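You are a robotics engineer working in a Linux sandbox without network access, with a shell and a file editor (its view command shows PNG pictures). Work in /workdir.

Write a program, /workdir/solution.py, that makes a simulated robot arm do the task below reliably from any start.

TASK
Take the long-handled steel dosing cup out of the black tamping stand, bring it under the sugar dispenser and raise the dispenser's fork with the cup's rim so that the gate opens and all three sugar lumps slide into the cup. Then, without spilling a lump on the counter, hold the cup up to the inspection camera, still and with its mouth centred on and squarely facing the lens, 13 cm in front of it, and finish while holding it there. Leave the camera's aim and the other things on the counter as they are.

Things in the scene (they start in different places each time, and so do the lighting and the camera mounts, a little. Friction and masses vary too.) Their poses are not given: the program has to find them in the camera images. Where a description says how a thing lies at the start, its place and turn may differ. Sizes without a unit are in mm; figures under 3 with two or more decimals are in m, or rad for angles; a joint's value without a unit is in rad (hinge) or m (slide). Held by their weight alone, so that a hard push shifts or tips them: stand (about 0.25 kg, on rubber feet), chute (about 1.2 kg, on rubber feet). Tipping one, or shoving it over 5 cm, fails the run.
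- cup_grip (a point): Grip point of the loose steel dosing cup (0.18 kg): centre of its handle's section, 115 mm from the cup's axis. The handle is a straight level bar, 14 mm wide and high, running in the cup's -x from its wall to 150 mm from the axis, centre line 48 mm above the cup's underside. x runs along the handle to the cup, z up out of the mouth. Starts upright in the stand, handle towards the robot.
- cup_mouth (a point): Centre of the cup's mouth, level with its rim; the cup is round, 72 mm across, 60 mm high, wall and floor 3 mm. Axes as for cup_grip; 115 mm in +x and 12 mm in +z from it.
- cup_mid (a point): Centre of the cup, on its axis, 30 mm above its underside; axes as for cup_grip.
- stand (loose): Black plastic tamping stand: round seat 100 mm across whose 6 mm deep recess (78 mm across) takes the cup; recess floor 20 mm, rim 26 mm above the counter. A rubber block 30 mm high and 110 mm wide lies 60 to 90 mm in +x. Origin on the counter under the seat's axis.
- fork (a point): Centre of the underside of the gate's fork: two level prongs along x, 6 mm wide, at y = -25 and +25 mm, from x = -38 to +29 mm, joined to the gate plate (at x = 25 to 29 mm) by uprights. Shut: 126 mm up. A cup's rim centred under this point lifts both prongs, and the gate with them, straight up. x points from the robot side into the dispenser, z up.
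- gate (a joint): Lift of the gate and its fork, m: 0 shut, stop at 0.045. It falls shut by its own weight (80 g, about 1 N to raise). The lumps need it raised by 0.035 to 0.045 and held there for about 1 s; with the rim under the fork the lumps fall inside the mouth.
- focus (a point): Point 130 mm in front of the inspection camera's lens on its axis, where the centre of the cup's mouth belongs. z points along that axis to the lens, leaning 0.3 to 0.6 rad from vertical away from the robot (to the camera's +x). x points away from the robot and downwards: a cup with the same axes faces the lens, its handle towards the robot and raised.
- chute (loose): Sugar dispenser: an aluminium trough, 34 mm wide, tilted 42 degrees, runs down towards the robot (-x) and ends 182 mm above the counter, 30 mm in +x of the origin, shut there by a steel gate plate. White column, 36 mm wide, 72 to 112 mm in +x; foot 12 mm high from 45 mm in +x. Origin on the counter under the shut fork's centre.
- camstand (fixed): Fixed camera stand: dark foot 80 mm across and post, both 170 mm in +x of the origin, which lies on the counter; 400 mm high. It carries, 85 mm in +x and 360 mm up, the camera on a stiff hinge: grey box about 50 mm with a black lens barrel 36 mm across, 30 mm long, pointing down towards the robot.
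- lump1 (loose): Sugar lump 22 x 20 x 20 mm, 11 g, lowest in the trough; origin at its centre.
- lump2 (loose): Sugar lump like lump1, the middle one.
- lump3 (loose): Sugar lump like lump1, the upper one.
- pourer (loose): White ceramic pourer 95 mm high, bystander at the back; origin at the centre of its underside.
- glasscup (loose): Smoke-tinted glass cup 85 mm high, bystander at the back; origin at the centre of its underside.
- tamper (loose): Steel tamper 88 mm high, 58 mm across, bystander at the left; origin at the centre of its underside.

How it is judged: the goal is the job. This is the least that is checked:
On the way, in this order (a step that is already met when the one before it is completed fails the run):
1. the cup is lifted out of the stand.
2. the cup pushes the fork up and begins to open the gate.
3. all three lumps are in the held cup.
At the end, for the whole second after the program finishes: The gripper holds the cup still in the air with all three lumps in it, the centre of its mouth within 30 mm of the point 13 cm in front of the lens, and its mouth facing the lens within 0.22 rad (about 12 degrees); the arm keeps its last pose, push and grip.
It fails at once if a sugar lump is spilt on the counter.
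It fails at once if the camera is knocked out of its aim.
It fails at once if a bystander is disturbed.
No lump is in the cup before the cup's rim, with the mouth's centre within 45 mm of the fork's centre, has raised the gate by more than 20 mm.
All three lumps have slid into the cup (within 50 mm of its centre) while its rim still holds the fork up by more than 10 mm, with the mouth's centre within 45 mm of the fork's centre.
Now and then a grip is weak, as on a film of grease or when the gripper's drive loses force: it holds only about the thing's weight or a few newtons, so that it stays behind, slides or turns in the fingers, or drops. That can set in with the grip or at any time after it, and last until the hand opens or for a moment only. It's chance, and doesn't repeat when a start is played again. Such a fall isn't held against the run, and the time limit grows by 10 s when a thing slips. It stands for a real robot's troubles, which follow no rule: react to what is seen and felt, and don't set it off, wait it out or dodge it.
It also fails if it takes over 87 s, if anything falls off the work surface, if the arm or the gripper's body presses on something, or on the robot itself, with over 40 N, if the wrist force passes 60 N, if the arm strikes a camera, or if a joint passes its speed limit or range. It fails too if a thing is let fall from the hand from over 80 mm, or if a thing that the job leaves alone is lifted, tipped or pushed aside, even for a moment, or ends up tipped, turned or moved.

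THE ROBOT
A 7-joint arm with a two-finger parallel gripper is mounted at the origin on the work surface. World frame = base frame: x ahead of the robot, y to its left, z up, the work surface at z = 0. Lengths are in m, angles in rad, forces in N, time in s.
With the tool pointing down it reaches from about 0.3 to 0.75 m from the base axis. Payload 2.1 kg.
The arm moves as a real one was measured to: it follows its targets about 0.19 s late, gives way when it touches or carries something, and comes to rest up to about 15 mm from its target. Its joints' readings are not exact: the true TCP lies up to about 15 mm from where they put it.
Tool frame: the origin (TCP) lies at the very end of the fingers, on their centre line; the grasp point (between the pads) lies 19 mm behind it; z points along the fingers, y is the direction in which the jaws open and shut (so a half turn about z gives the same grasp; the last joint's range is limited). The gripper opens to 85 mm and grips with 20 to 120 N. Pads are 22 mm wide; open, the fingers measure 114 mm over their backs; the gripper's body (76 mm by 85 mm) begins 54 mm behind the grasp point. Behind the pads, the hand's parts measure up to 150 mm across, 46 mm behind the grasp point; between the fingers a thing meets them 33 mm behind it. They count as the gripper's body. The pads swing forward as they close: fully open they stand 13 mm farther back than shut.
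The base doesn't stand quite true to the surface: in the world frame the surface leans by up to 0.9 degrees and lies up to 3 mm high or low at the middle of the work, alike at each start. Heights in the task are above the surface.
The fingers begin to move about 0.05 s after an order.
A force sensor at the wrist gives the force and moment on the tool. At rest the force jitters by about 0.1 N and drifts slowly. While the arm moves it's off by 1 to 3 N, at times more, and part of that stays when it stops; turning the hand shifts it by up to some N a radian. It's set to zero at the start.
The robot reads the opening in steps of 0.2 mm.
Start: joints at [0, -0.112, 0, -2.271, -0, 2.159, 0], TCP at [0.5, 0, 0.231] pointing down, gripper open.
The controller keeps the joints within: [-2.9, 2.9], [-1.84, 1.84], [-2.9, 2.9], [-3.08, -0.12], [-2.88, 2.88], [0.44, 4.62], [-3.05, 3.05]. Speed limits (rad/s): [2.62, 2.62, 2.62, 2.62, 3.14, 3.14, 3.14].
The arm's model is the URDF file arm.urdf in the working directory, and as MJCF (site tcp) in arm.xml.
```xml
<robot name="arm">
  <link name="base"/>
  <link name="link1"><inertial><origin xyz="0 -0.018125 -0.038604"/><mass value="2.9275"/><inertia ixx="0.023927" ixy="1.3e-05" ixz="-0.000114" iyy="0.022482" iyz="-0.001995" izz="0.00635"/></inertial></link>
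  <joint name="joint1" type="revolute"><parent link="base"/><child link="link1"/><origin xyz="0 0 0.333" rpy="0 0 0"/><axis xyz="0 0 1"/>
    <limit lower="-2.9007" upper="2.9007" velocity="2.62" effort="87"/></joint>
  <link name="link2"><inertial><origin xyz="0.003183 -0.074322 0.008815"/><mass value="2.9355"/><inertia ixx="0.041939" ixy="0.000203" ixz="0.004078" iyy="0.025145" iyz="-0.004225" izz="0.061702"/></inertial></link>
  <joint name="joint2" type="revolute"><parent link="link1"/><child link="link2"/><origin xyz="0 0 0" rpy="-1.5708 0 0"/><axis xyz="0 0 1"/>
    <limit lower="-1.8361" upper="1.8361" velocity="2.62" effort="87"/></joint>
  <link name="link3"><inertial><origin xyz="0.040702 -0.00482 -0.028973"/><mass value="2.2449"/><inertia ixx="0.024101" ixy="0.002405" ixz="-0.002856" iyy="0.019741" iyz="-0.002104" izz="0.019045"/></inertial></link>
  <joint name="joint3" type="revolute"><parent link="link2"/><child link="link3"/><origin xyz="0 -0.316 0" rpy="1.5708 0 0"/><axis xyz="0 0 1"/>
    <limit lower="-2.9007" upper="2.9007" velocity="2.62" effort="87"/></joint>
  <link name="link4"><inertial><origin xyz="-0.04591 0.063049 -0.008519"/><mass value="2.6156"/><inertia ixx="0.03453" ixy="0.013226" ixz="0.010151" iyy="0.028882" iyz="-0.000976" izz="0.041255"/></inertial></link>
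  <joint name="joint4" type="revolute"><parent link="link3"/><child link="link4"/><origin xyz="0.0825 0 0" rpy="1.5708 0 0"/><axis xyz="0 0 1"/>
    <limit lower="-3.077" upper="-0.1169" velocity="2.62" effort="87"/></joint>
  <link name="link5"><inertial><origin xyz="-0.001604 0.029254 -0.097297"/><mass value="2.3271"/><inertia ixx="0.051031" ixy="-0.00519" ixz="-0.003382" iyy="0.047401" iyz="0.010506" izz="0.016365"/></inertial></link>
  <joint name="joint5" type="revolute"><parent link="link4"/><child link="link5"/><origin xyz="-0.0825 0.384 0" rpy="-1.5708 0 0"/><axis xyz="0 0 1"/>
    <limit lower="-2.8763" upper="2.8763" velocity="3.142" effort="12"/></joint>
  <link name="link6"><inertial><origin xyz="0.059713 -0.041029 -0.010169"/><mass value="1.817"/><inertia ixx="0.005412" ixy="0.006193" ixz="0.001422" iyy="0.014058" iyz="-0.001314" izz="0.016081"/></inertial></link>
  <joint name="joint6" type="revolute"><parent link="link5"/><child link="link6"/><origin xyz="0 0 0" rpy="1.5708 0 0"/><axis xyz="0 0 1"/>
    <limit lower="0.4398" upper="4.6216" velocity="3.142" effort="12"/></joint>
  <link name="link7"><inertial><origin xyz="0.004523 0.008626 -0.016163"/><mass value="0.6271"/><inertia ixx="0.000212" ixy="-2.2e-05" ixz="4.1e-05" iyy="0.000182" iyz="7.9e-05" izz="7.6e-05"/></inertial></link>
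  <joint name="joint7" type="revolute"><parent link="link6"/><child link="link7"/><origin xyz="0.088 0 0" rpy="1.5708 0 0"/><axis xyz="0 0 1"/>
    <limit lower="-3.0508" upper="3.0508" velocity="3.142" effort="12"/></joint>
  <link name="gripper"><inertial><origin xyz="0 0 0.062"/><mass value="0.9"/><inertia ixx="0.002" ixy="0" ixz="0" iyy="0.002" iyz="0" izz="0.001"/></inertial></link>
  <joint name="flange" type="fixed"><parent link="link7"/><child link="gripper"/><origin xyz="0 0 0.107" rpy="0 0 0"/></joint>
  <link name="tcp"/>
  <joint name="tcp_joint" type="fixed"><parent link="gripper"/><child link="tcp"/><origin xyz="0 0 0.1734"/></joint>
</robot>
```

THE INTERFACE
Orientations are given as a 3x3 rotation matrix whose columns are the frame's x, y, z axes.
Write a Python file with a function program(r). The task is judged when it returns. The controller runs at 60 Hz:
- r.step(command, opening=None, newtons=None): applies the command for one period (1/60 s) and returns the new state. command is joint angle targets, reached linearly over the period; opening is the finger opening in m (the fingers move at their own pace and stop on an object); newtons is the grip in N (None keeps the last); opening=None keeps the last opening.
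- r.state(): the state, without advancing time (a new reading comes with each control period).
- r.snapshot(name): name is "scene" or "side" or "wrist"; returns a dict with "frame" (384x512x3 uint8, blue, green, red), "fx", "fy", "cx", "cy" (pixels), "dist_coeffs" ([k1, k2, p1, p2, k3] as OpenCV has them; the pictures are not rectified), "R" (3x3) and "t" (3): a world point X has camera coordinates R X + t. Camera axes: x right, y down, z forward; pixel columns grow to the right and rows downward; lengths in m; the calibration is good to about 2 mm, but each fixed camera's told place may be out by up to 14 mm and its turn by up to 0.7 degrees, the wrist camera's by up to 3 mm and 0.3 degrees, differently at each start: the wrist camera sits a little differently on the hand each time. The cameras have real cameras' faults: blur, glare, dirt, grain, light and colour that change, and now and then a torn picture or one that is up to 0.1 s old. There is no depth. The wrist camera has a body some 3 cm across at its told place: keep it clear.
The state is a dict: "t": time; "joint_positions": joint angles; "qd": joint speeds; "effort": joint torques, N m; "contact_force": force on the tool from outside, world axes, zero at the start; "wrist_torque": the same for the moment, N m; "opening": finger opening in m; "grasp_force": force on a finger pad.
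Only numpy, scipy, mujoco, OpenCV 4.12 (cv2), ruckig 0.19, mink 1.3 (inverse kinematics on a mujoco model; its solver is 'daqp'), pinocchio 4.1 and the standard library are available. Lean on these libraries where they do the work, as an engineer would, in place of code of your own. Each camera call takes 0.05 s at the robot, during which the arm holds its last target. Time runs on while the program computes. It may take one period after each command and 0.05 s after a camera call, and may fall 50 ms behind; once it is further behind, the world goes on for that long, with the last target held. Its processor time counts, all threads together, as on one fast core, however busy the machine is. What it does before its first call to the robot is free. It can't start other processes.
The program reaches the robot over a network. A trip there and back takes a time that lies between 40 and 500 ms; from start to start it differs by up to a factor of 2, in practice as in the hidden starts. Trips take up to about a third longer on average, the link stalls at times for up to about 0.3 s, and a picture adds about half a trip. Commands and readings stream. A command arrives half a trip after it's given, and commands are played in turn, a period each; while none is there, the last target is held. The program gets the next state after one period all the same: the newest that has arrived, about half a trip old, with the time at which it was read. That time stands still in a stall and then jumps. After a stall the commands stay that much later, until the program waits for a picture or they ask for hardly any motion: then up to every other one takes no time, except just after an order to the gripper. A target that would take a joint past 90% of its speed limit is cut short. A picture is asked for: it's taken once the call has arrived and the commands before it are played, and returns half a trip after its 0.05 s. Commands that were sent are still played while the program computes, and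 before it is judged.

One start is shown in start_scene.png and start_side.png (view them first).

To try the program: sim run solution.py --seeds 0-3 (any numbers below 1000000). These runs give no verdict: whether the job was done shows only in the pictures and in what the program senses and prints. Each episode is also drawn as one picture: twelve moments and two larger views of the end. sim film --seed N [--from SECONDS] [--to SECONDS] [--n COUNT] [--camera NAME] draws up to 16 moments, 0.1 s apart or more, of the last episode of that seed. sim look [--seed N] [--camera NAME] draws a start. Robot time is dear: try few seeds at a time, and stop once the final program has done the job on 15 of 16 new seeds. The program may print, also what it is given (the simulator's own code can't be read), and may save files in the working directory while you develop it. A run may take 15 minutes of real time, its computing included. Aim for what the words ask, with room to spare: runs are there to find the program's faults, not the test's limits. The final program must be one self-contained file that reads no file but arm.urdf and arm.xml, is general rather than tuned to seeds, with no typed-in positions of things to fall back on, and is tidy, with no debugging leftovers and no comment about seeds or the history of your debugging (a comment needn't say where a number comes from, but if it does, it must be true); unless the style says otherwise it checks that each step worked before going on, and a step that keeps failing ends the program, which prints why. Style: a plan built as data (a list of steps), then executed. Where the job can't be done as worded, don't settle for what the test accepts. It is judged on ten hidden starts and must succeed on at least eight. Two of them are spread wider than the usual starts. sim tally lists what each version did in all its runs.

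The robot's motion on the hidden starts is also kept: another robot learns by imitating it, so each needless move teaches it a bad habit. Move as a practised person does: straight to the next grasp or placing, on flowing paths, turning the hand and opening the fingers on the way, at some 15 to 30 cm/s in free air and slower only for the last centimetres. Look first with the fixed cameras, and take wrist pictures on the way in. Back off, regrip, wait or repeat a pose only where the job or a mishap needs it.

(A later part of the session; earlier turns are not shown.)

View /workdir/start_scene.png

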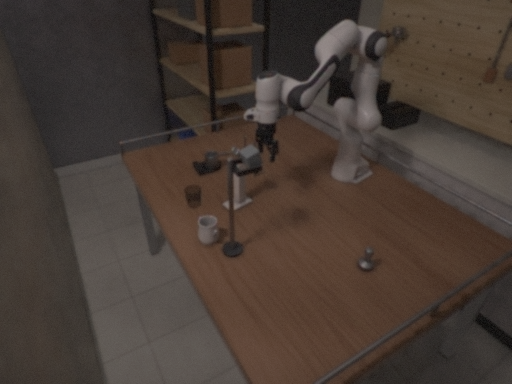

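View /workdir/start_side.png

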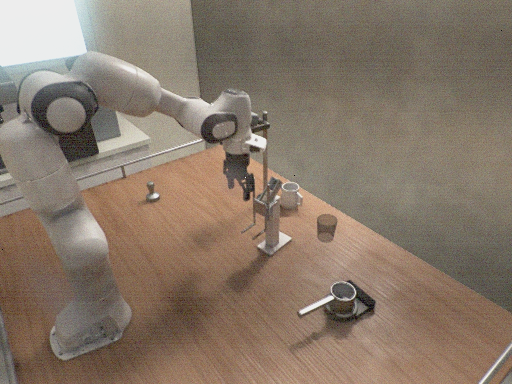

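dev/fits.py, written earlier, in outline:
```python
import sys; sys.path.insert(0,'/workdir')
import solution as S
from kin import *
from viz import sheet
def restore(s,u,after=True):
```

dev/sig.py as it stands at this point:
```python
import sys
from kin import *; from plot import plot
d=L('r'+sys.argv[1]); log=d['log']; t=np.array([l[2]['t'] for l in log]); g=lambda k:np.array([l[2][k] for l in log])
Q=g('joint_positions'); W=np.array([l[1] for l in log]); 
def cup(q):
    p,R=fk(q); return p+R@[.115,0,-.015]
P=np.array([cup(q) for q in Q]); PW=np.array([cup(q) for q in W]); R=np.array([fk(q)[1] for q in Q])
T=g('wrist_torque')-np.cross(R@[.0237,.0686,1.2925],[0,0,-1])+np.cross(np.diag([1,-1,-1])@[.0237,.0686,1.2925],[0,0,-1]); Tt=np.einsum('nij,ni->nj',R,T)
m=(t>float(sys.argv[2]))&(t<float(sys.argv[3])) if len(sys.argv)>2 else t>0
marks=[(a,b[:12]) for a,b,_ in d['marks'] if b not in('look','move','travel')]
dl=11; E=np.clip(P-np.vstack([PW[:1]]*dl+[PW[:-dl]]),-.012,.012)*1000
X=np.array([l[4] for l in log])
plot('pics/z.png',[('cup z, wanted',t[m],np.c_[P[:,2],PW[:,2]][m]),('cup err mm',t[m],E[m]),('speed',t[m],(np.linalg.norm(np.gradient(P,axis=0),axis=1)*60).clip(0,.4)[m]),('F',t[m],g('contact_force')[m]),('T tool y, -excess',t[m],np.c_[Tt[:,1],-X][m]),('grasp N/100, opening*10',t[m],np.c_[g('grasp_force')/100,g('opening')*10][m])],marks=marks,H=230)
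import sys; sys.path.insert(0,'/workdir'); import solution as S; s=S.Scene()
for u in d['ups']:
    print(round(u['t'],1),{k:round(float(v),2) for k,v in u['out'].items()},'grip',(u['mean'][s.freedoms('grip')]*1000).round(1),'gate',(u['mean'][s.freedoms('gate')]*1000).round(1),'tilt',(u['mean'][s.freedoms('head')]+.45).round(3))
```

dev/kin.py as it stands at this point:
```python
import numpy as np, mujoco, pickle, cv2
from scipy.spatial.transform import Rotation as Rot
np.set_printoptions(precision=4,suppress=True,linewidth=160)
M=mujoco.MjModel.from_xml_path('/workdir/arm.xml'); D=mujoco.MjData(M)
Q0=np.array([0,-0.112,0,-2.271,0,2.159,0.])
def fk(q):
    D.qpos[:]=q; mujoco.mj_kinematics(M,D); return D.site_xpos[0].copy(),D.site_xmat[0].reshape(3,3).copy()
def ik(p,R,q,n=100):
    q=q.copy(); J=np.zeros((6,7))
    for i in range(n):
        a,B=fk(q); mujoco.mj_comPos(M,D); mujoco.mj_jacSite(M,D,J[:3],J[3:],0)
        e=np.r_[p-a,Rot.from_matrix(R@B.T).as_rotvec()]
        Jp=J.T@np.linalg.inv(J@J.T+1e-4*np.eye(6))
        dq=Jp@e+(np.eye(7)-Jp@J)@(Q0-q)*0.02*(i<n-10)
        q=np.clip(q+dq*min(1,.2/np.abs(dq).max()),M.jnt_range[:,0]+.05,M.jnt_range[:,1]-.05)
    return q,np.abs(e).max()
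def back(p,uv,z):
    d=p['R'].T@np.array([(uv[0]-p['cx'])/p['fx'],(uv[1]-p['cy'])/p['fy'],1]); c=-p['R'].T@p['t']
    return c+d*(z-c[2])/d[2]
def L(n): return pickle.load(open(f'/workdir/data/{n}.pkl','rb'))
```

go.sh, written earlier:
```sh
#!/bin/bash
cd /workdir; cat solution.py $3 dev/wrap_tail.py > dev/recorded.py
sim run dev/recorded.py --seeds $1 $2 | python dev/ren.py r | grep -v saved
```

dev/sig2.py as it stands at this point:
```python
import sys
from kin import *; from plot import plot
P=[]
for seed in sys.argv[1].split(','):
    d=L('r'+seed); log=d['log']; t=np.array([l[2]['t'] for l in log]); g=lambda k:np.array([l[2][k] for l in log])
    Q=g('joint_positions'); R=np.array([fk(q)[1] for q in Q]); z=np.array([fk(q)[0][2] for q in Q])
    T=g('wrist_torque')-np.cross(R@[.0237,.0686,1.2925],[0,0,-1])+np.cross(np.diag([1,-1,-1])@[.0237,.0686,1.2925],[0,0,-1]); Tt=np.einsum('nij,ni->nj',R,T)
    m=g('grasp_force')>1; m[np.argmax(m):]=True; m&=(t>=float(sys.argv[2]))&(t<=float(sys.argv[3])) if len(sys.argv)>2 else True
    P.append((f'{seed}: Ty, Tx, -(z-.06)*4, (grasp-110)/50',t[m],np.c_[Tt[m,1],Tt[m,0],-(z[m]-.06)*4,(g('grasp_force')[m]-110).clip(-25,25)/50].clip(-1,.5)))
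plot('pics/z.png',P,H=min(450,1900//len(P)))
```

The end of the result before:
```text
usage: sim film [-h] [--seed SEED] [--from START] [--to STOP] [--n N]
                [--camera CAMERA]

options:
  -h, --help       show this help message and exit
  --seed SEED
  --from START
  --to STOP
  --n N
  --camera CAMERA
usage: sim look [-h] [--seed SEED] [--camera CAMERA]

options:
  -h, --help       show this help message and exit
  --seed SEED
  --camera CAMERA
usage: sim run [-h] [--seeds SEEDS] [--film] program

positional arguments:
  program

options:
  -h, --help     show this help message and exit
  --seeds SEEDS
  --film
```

```bash
cd /workdir && export OMP_NUM_THREADS=1 OPENBLAS_NUM_THREADS=1; cat > dev/end.py <<'E'
import sys
from fits import *
def crop(s,p,pt,label,half=30,out=360):
    s.arrange(p.joints); c=s.project(p,pt[None])[0]; k=out/2/half; A=np.float32([[k,0,out/2-k*c[0]],[0,k,out/2-k*c[1]]])
    im=cv2.warpAffine(p.frame,A,(out,out),flags=cv2.INTER_CUBIC).astype(np.float32); im=np.uint8(np.clip(im/np.percentile(im,99.5)*240,0,255)); cv2.putText(im,label,(5,20),0,.6,(0,255,255),2); return im
ims=[]
for seed in sys.argv[1].split(','):
    d=L('r'+seed); s=S.Scene(); u=d['ups'][-1]; restore(s,u)
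    P={}
    for i,q in zip(u['idx'],u['joints']):
        n,shot,_=d['pics'][i]; P[n]=S.Picture(n,shot,q); P[n].frame=shot['frame']
    s.arrange(P['side'].joints)
    for n in('scene','side'): ims.append(crop(s,P[n],s.frame('held')[:3,3],seed+' cup '+n,22))
    for n in('scene','side'): ims.append(crop(s,P[n],(s.frame('trough')@[.03,0,0,1])[:3],seed+' trough '+n))
    s.arrange(P['side'].joints); print(seed,[np.round(s.frame(n)[:3,3],3) for n in('stand','chute','post','held')])
sheet('pics/z.png',ims,4)
E
python dev/end.py 0,1,2,11; sim film --seed 1 --from 15.5 --n 1 --camera scene
```

View /workdir/pics/z.png

```text
0 [array([ 0.549, -0.246, -0.001]), array([ 0.556, -0.001,  0.001]), array([0.723, 0.28 , 0.004]), array([0.567, 0.305, 0.225])]
1 [array([ 0.622, -0.057, -0.001]), array([ 0.627, -0.271, -0.002]), array([0.807, 0.276, 0.001]), array([0.637, 0.274, 0.223])]
2 [array([0.482, 0.34 , 0.002]), array([ 0.612, -0.029, -0.   ]), array([ 0.654, -0.262, -0.002]), array([ 0.525, -0.242,  0.207])]
11 [array([ 0.602, -0.044,  0.001]), array([0.606, 0.177, 0.002]), array([ 0.774, -0.375, -0.001]), array([ 0.614, -0.376,  0.222])]
picture: /workdir/pics/part_2_1.png
```

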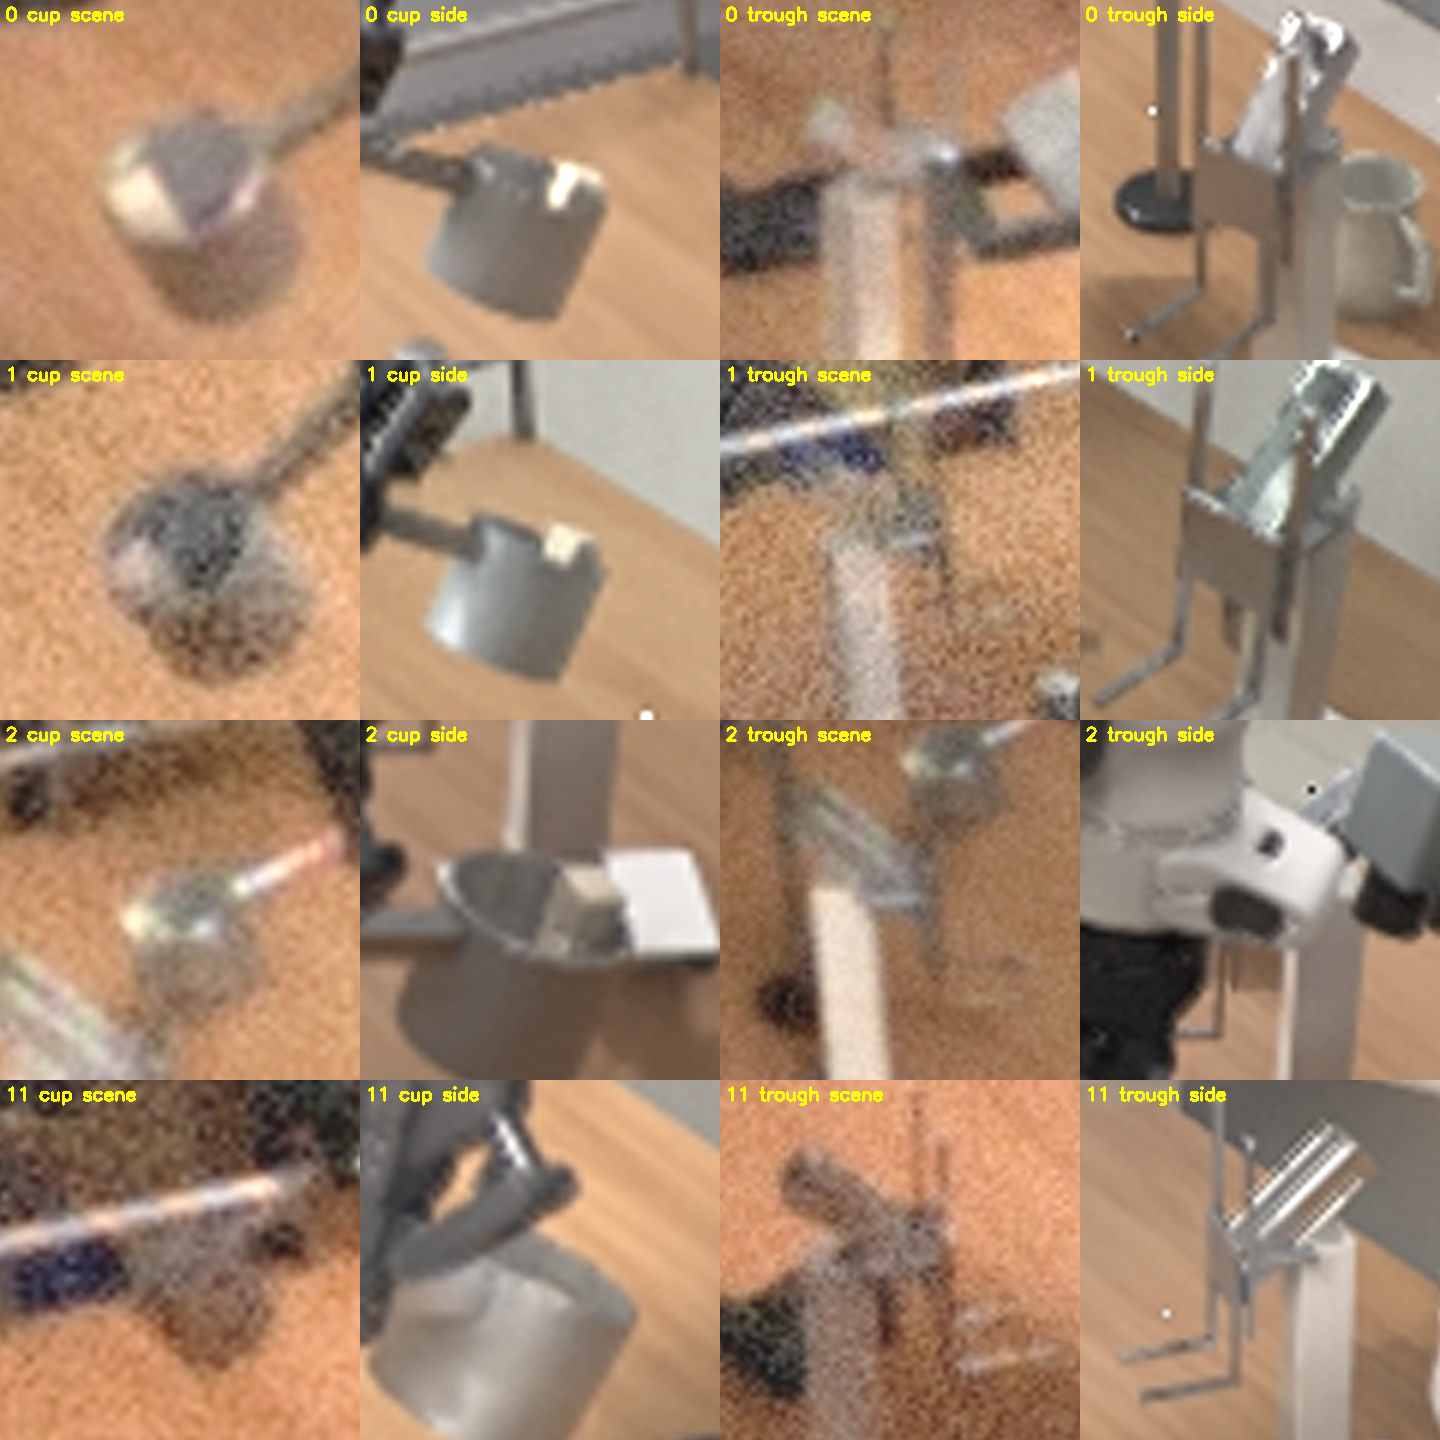

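```bash
cd /workdir && sim tally | tail -4; cat > dev/inj_a.py <<'E'

# dev only: loosen the grip to imitate slips; MODE picks the moment
_S={}
def _inject(rec,opening,newtons):
    step=rec.marks[-1] if rec.marks else (0,'',0); n=len(rec.log)-step[2]
    if opening is not None and opening>0.02: _S['on']=False
    if not _S.get('done') and step[1]==WHEN and n>=AFTER:
        _S.update(done=True,on=True,k=len(rec.log)); print('inject at',round(rec.r.state()['t'],2)); return LOOSE
    if _S.get('on'):
        if len(rec.log)-_S['k']>=FOR: _S['on']=False; return 0,120
        return None,None
    return opening,newtons
E
mk(){ (echo "WHEN,AFTER,FOR,LOOSE='$2',$3,$4,$5"; cat dev/inj_a.py) > dev/inj_$1.py; }
mk lift carry_to_fork 0 9999 "(0.0125,20)"
mk mid carry_to_fork 60 9999 "(0.0125,20)"
mk drop carry_to_fork 65 9999 "(0.03,20)"
mk brief carry_to_fork 60 9 "(0.0125,20)"
export OMP_NUM_THREADS=1 OPENBLAS_NUM_THREADS=1; dev/go.sh 3 "" dev/inj_lift.py; python dev/sig.py 3
```

```text
version 6, dev/recorded.py: 4 runs, on seeds 4-7; peak wrist force 4 N, highest fall 58 mm, largest shift of a thing to be left alone 0 mm
version 7, dev/recorded.py: 1 runs, on seeds 11; peak wrist force 4 N, highest fall 57 mm, largest shift of a thing to be left alone 0 mm
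version 8, dev/recorded.py: 3 runs, on seeds 0-2; peak wrist force 4 N, highest fall 58 mm, largest shift of a thing to be left alone 0 mm
The program as it stands hasn't run.
seed 3: ran (13.96 s, 0.96 s of it while the program computed)
  peaks (forces smoothed over 0.04 s; joint_speed as a share of its limit): {'wrist_N': 3.34, 'joint_speed': 0.31}
  printed:
    inject at 4.84
    5.6 s, carry the cup under the fork: the cup slipped
    gate held 37 mm up
    Traceback (most recent call last):
      File "/workdir/dev/recorded.py", line 1216, in program
        try: _program(rec)
             ~~~~~~~~^^^^^
      File "/workdir/dev/recorded.py", line 1168, in program
        step.run(job)
        ~~~~~~~~^^^^^
      File "/workdir/dev/recorded.py", line 1048, in carry_to_camera
        self.carry(goal, 0.02 * goal[:3, 0])
        ~~~~~~~~~~^^^^^^^^^^^^^^^^^^^^^^^^^^
      File "/workdir/dev/recorded.py", line 938, in carry
        self.move(*self.curve_to(goal, arrive, rise), watch)
                   ~~~~~~~~~~~~~^^^^^^^^^^^^^^^^^^^^
      File "/workdir/dev/recorded.py", line 910, in curve_to
        curve = route(clear, goal, leave, way / 10 + arrive, tool, self.balls(), self.scene.obstacles())
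                                                                   ~~~~~~~~~~^^
      File "/workdir/dev/recorded.py", line 872, in balls
        cup, tool = MM * np.array(CUP_BALLS + [LUMP_BALL] * self.landed), self.tool()
                                              ~~~~~~~~~~~~^~~~~~~~~~~~~
    TypeError: can't multiply sequence by non-int of type 'numpy.bool'
    
    end t 12.5667
seed 3 drawn, picture: /workdir/pics/film_30_3.png
1 run
1.4 {'stand': 0.54, 'column': 0.48, 'post': 0.54, 'cup': 0.58} grip [0. 0. 0. 0. 0. 0.] gate [0.] tilt [0.495]
1.4 {'pads': 0.94, 'stand': 0.81, 'cup': 0.82, 'column': 0.0, 'post': 0.0} grip [0. 0. 0. 0. 0. 0.] gate [0.] tilt [0.493]
2.9 {'cup': 0.96, 'pads': 0.98, 'stand': 0.79, 'column': 0.0, 'post': 0.0} grip [0. 0. 0. 0. 0. 0.] gate [0.] tilt [0.49]
6.8 {'held': 0.61} grip [ 0.9 -0.2 -0.9  0.3  4.1  2.9] gate [0.] tilt [0.489]
9.6 {'column': 0.5, 'held': 0.67, 'stand': 0.69, 'post': 0.53} grip [ 0.9 -0.2 -0.7  0.7  4.2  3.9] gate [0.] tilt [0.498]
12.6 {'held': 0.63, 'column': 0.49, 'stand': 0.76, 'post': 0.48} grip [ 1.  -0.2 -0.7  0.5 97.3  3.4] gate [38.] tilt [0.502]
```

View /workdir/pics/z.png

```bash
cd /workdir && python - <<'E'
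import sys; sys.path.insert(0,'dev')
from kin import *
d=L('r3')
for l in d['log']:
    s=l[2]
    if 4.5<s['t']<5.7 or 11<s['t']<11.6: print(round(s['t'],3),l[3],round(s['opening'],4),round(s['grasp_force'],2),round(l[4],3),s['contact_force'].round(1))
E
```

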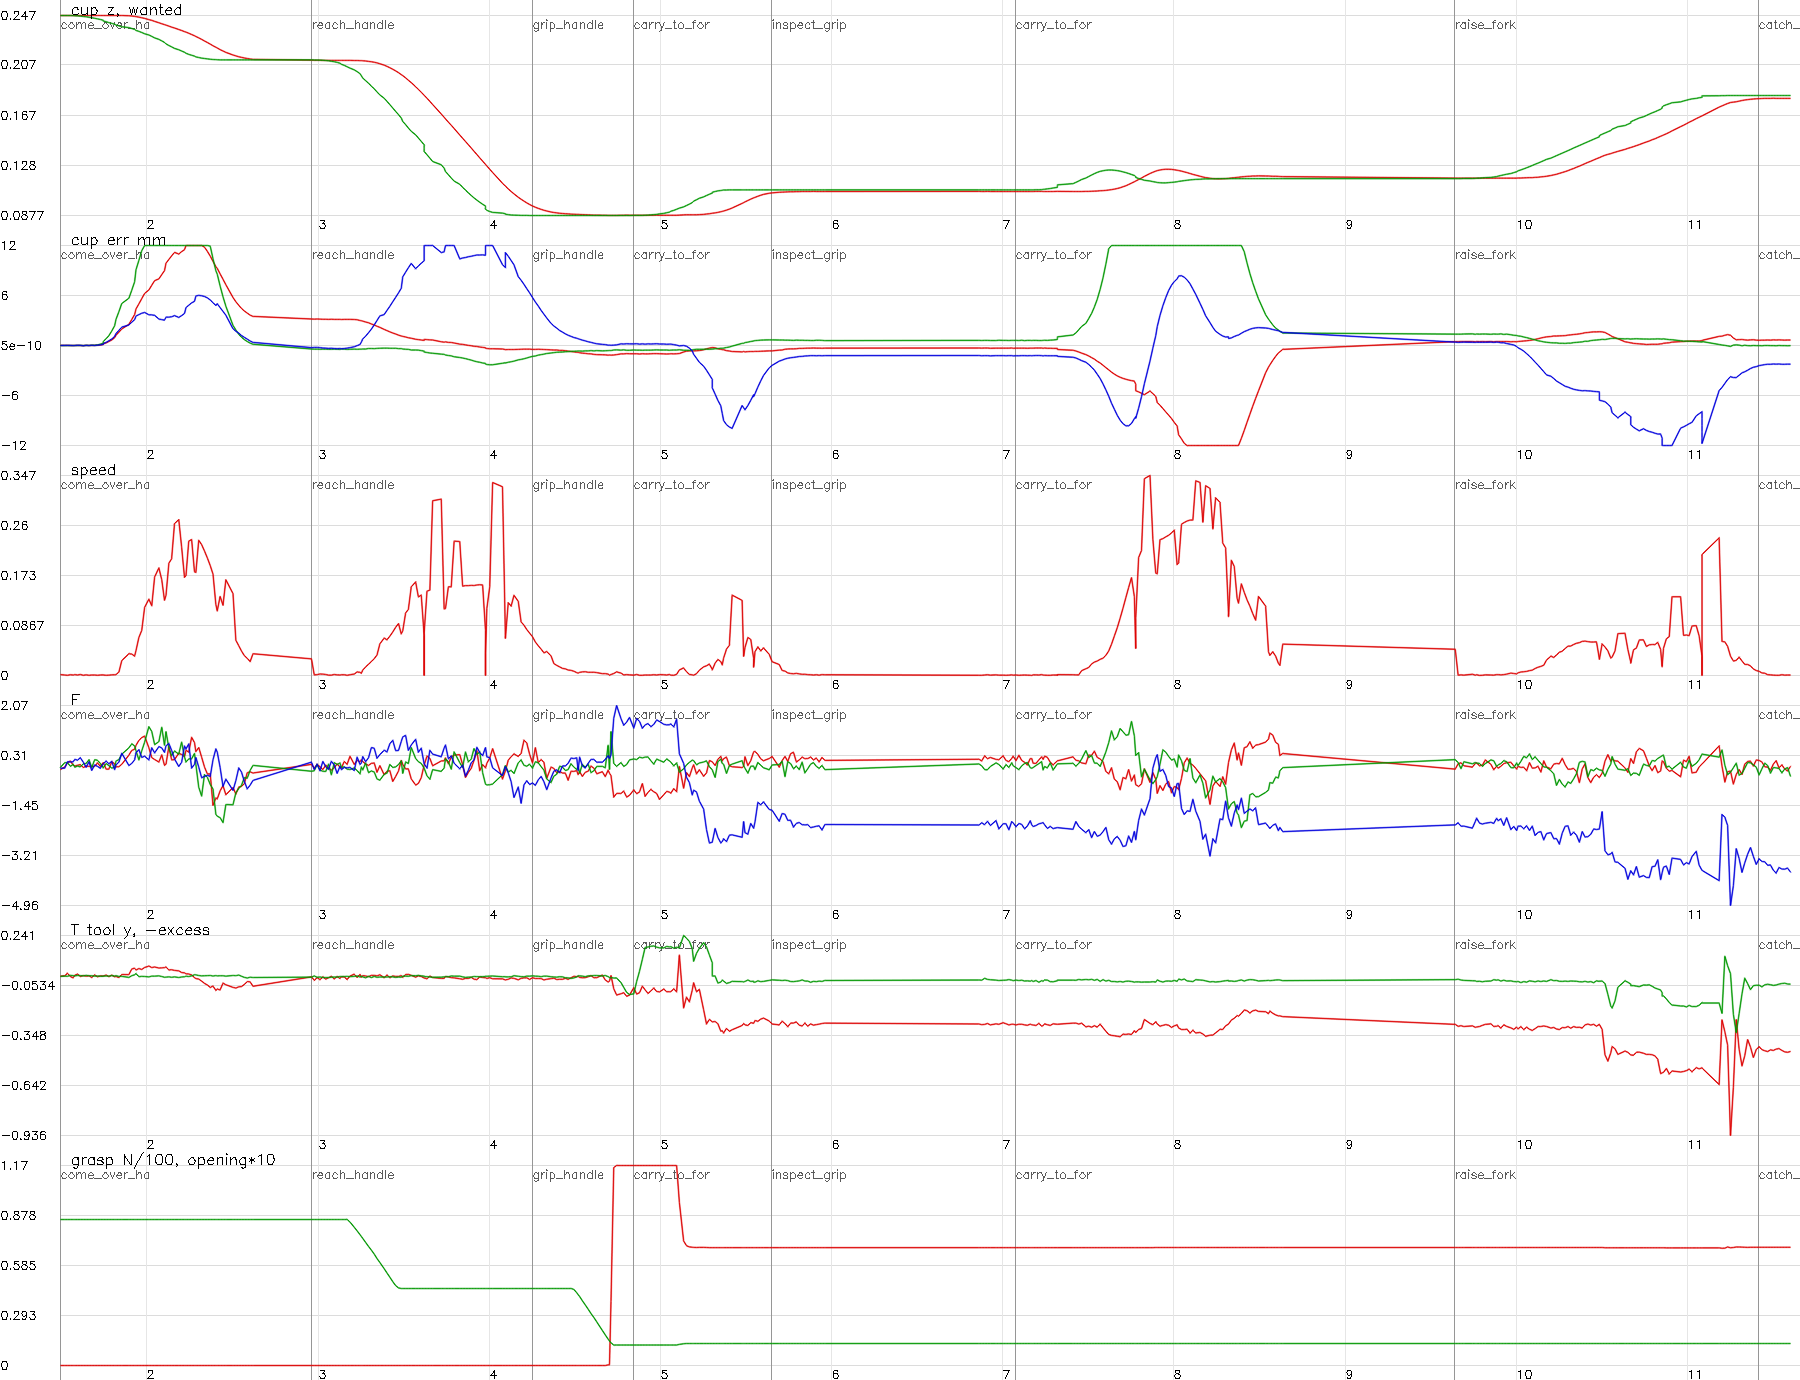

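```text
4.508 None 0.0425 0.0 0.003 [-0.2 -0.2  0.2]
4.517 None 0.0414 0.0 -0.003 [-0.4 -0.1 -0.2]
4.525 None 0.0404 0.0 -0.003 [-0.3 -0.3  0.2]
4.542 None 0.0378 0.0 -0.001 [-0.4  0.  -0.1]
4.558 None 0.0355 0.0 0.002 [-0.3 -0.1 -0.1]
4.575 None 0.0329 0.0 -0.003 [-0.2  0.   0. ]
4.592 None 0.0304 0.0 -0.003 [-0.1 -0.3  0.2]
4.608 None 0.0281 0.0 -0.005 [-0.1 -0.2  0.2]
4.625 None 0.0255 0.0 -0.005 [-0.3 -0.1  0.1]
4.658 None 0.0205 0.0 -0.002 [-0.3 -0.1  0.1]
4.675 None 0.0179 0.0 -0.005 [-0.4 -0.1  0.2]
4.692 None 0.0154 0.32 0.001 [-0.2  0.7  0.3]
4.7 None 0.0143 0.43 0.007 [-0.3 -0.2  0.2]
4.7 None 0.0143 0.43 0.007 [-0.3 -0.2  0.2]
4.708 None 0.0132 37.61 0.007 [-0.4  1.2  0.3]
4.725 None 0.0119 115.84 0.01 [-1.2  0.   1.6]
4.742 None 0.0119 117.01 0.01 [-1.  -0.1  2.1]
4.767 None 0.0119 117.05 0.037 [-1.   0.1  1.6]
4.783 None 0.0119 117.05 0.065 [-0.9 -0.1  1.4]
4.8 None 0.0119 117.06 0.095 [-1.2 -0.   1.5]
4.817 None 0.0119 117.06 0.107 [-1.1  0.2  1.6]
4.842 None 0.0119 117.06 0.103 [-0.9  0.2  1.3]
4.858 0.0125 0.0119 117.06 0.031 [-1.   0.2  1.6]
4.875 None 0.0119 117.06 -0.03 [-1.   0.2  1.5]
4.892 None 0.0119 117.06 -0.1 [-0.7  0.2  1.3]
4.908 None 0.0119 117.06 -0.171 [-1.1  0.3  1.4]
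4.925 None 0.0119 117.06 -0.172 [-1.   0.3  1.4]
4.942 None 0.0119 117.06 -0.177 [-0.9  0.1  1.3]
4.958 None 0.0119 117.06 -0.178 [-1.   0.   1.4]
4.975 None 0.0119 117.06 -0.172 [-1.   0.2  1.6]
4.992 None 0.0119 117.06 -0.167 [-1.2  0.1  1.5]
5.017 None 0.0119 117.06 -0.168 [-1.1  0.1  1.4]
5.033 None 0.0119 117.06 -0.176 [-1.   0.2  1.4]
5.05 None 0.0119 117.06 -0.173 [-1.   0.1  1.4]
5.058 None 0.0119 117.06 -0.174 [-1.   0.1  1.4]
5.075 None 0.0119 117.06 -0.166 [-0.9 -0.1  1.3]
5.092 None 0.0119 117.06 -0.171 [-1.   0.   1.6]
5.108 None 0.0123 95.47 -0.168 [-0.1 -0.3  0.4]
5.133 None 0.0127 72.94 -0.241 [-0.8 -0.2  0. ]
5.15 None 0.0129 70.07 -0.225 [-0.3 -0.  -0.5]
5.167 None 0.0129 69.36 -0.205 [-0.4  0.1 -0.6]
5.183 None 0.0129 69.15 -0.164 [-0.1  0.1 -1.1]
5.192 None 0.0129 69.1 -0.089 [-0.   0.1 -0.9]
5.208 None 0.0129 69.06 -0.135 [-0.3 -0.  -1. ]
5.225 None 0.0129 69.07 -0.166 [-0.2  0.  -1.3]
5.25 None 0.0129 69.1 -0.198 [-0.4  0.1 -1.6]
5.267 None 0.0129 69.05 -0.173 [-0.3  0.1 -2.3]
5.283 None 0.0129 68.99 -0.126 [ 0.1 -0.1 -2.8]
5.3 None 0.0129 68.98 -0.08 [ 0.1 -0.2 -2.7]
5.3 None 0.0129 68.98 -0.002 [ 0.1 -0.2 -2.7]
5.317 None 0.0129 68.98 -0.002 [-0.  -0.5 -2.3]
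5.333 None 0.0129 68.99 0.039 [ 0.2  0.1 -2.6]
5.35 None 0.0129 68.99 0.034 [ 0.3  0.2 -2.8]
5.358 None 0.0129 68.99 0.022 [ 0.1  0.  -2.7]
5.367 None 0.0129 68.98 0.028 [ 0.2 -0.  -2.6]
5.383 None 0.0129 68.98 0.042 [ 0.3 -0.3 -2.7]
5.4 None 0.0129 68.98 0.037 [-0.  -0.  -2.5]
5.417 None 0.0129 68.97 0.03 [-0.1  0.  -2.5]
5.475 None 0.0129 68.97 0.031 [-0.1  0.1 -2.6]
5.483 None 0.0129 68.97 0.032 [-0.1 -0.1 -2. ]
5.492 None 0.0129 68.97 0.03 [ 0.3 -0.1 -2.4]
5.508 None 0.0129 68.98 0.022 [-0.  -0.3 -2.5]
5.525 None 0.0129 68.98 0.03 [ 0.1 -0.1 -2.1]
5.542 None 0.0129 68.98 0.028 [ 0.4 -0.1 -2.3]
5.542 None 0.0129 68.98 0.034 [ 0.4 -0.1 -2.3]
5.55 None 0.0129 68.98 0.034 [ 0.5 -0.2 -2. ]
5.567 None 0.0129 68.98 0.027 [ 0.3  0.1 -1.3]
5.583 None 0.0129 68.98 0.031 [ 0.2 -0.  -1.4]
5.6 None 0.0129 68.99 0.029 [ 0.1 -0.1 -1.3]
5.633 None 0.0129 68.99 0.023 [ 0.2 -0.2 -1.6]
5.65 None 0.0129 68.99 0.021 [ 0.3 -0.  -1.6]
5.692 None 0.0129 68.99 0.023 [-0.1 -0.  -2. ]
11.008 None 0.0129 68.84 0.171 [ 0.3  0.1 -3.5]
11.025 None 0.0129 68.84 0.177 [-0.3 -0.1 -3.2]
11.05 None 0.0129 68.83 0.178 [-0.3  0.  -3.1]
11.067 None 0.0129 68.83 0.17 [-0.1  0.2 -3.5]
11.083 None 0.0129 68.83 0.154 [ 0.   0.4 -3.7]
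11.083 None 0.0129 68.83 0.157 [ 0.   0.4 -3.7]
11.083 None 0.0129 68.83 0.157 [ 0.   0.4 -3.7]
11.083 None 0.0129 68.83 0.157 [ 0.   0.4 -3.7]
11.083 None 0.0129 68.83 0.157 [ 0.   0.4 -3.7]
11.083 None 0.0129 68.83 0.157 [ 0.   0.4 -3.7]
11.183 None 0.0129 68.82 0.157 [ 0.6  0.3 -4.1]
11.2 None 0.0129 68.61 0.218 [-0.1  0.5 -1.8]
11.217 None 0.0129 68.68 -0.118 [-0.6 -0.  -1.9]
11.233 None 0.0129 69.31 -0.062 [-0.3 -0.4 -2.2]
11.25 None 0.0129 68.86 -0.016 [-0.2 -0.3 -5. ]
11.267 None 0.0129 69.05 0.223 [-0.7 -0.1 -4.3]
11.283 None 0.0129 69.33 0.331 [-0.4  0.  -3. ]
11.3 None 0.0129 69.35 0.219 [-0.2 -0.4 -3.3]
11.317 None 0.0129 69.22 0.103 [-0.4 -0.3 -3.8]
11.333 None 0.0129 69.18 0.011 [ 0.  -0.1 -3.5]
11.35 None 0.0129 69.14 0.043 [ 0.1  0.1 -3.2]
11.367 None 0.0129 69.15 0.078 [ 0.1  0.  -2.9]
11.383 None 0.0129 69.17 0.054 [-0.1 -0.  -3.2]
11.4 None 0.0129 69.17 0.052 [ 0.2 -0.1 -3.5]
11.417 None 0.0129 69.16 0.053 [ 0.1 -0.4 -3.3]
11.433 None 0.0129 69.16 0.061 [ 0.1 -0.2 -3.4]
11.45 None 0.0129 69.17 0.05 [-0.1  0.  -3.4]
11.467 None 0.0129 69.16 0.047 [-0.1 -0.  -3.6]
11.483 None 0.0129 69.16 0.049 [-0.2 -0.3 -3.5]
11.5 None 0.0129 69.16 0.053 [ 0.  -0.1 -3.7]
11.517 None 0.0129 69.16 0.051 [ 0.1 -0.1 -3.8]
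11.533 None 0.0129 69.16 0.046 [-0.1 -0.1 -3.6]
11.55 None 0.0129 69.16 0.042 [-0.  -0.3 -3.7]
11.567 None 0.0129 69.16 0.041 [-0.2 -0.2 -3.7]
11.583 None 0.0129 69.16 0.045 [-0.2 -0.1 -3.6]
```

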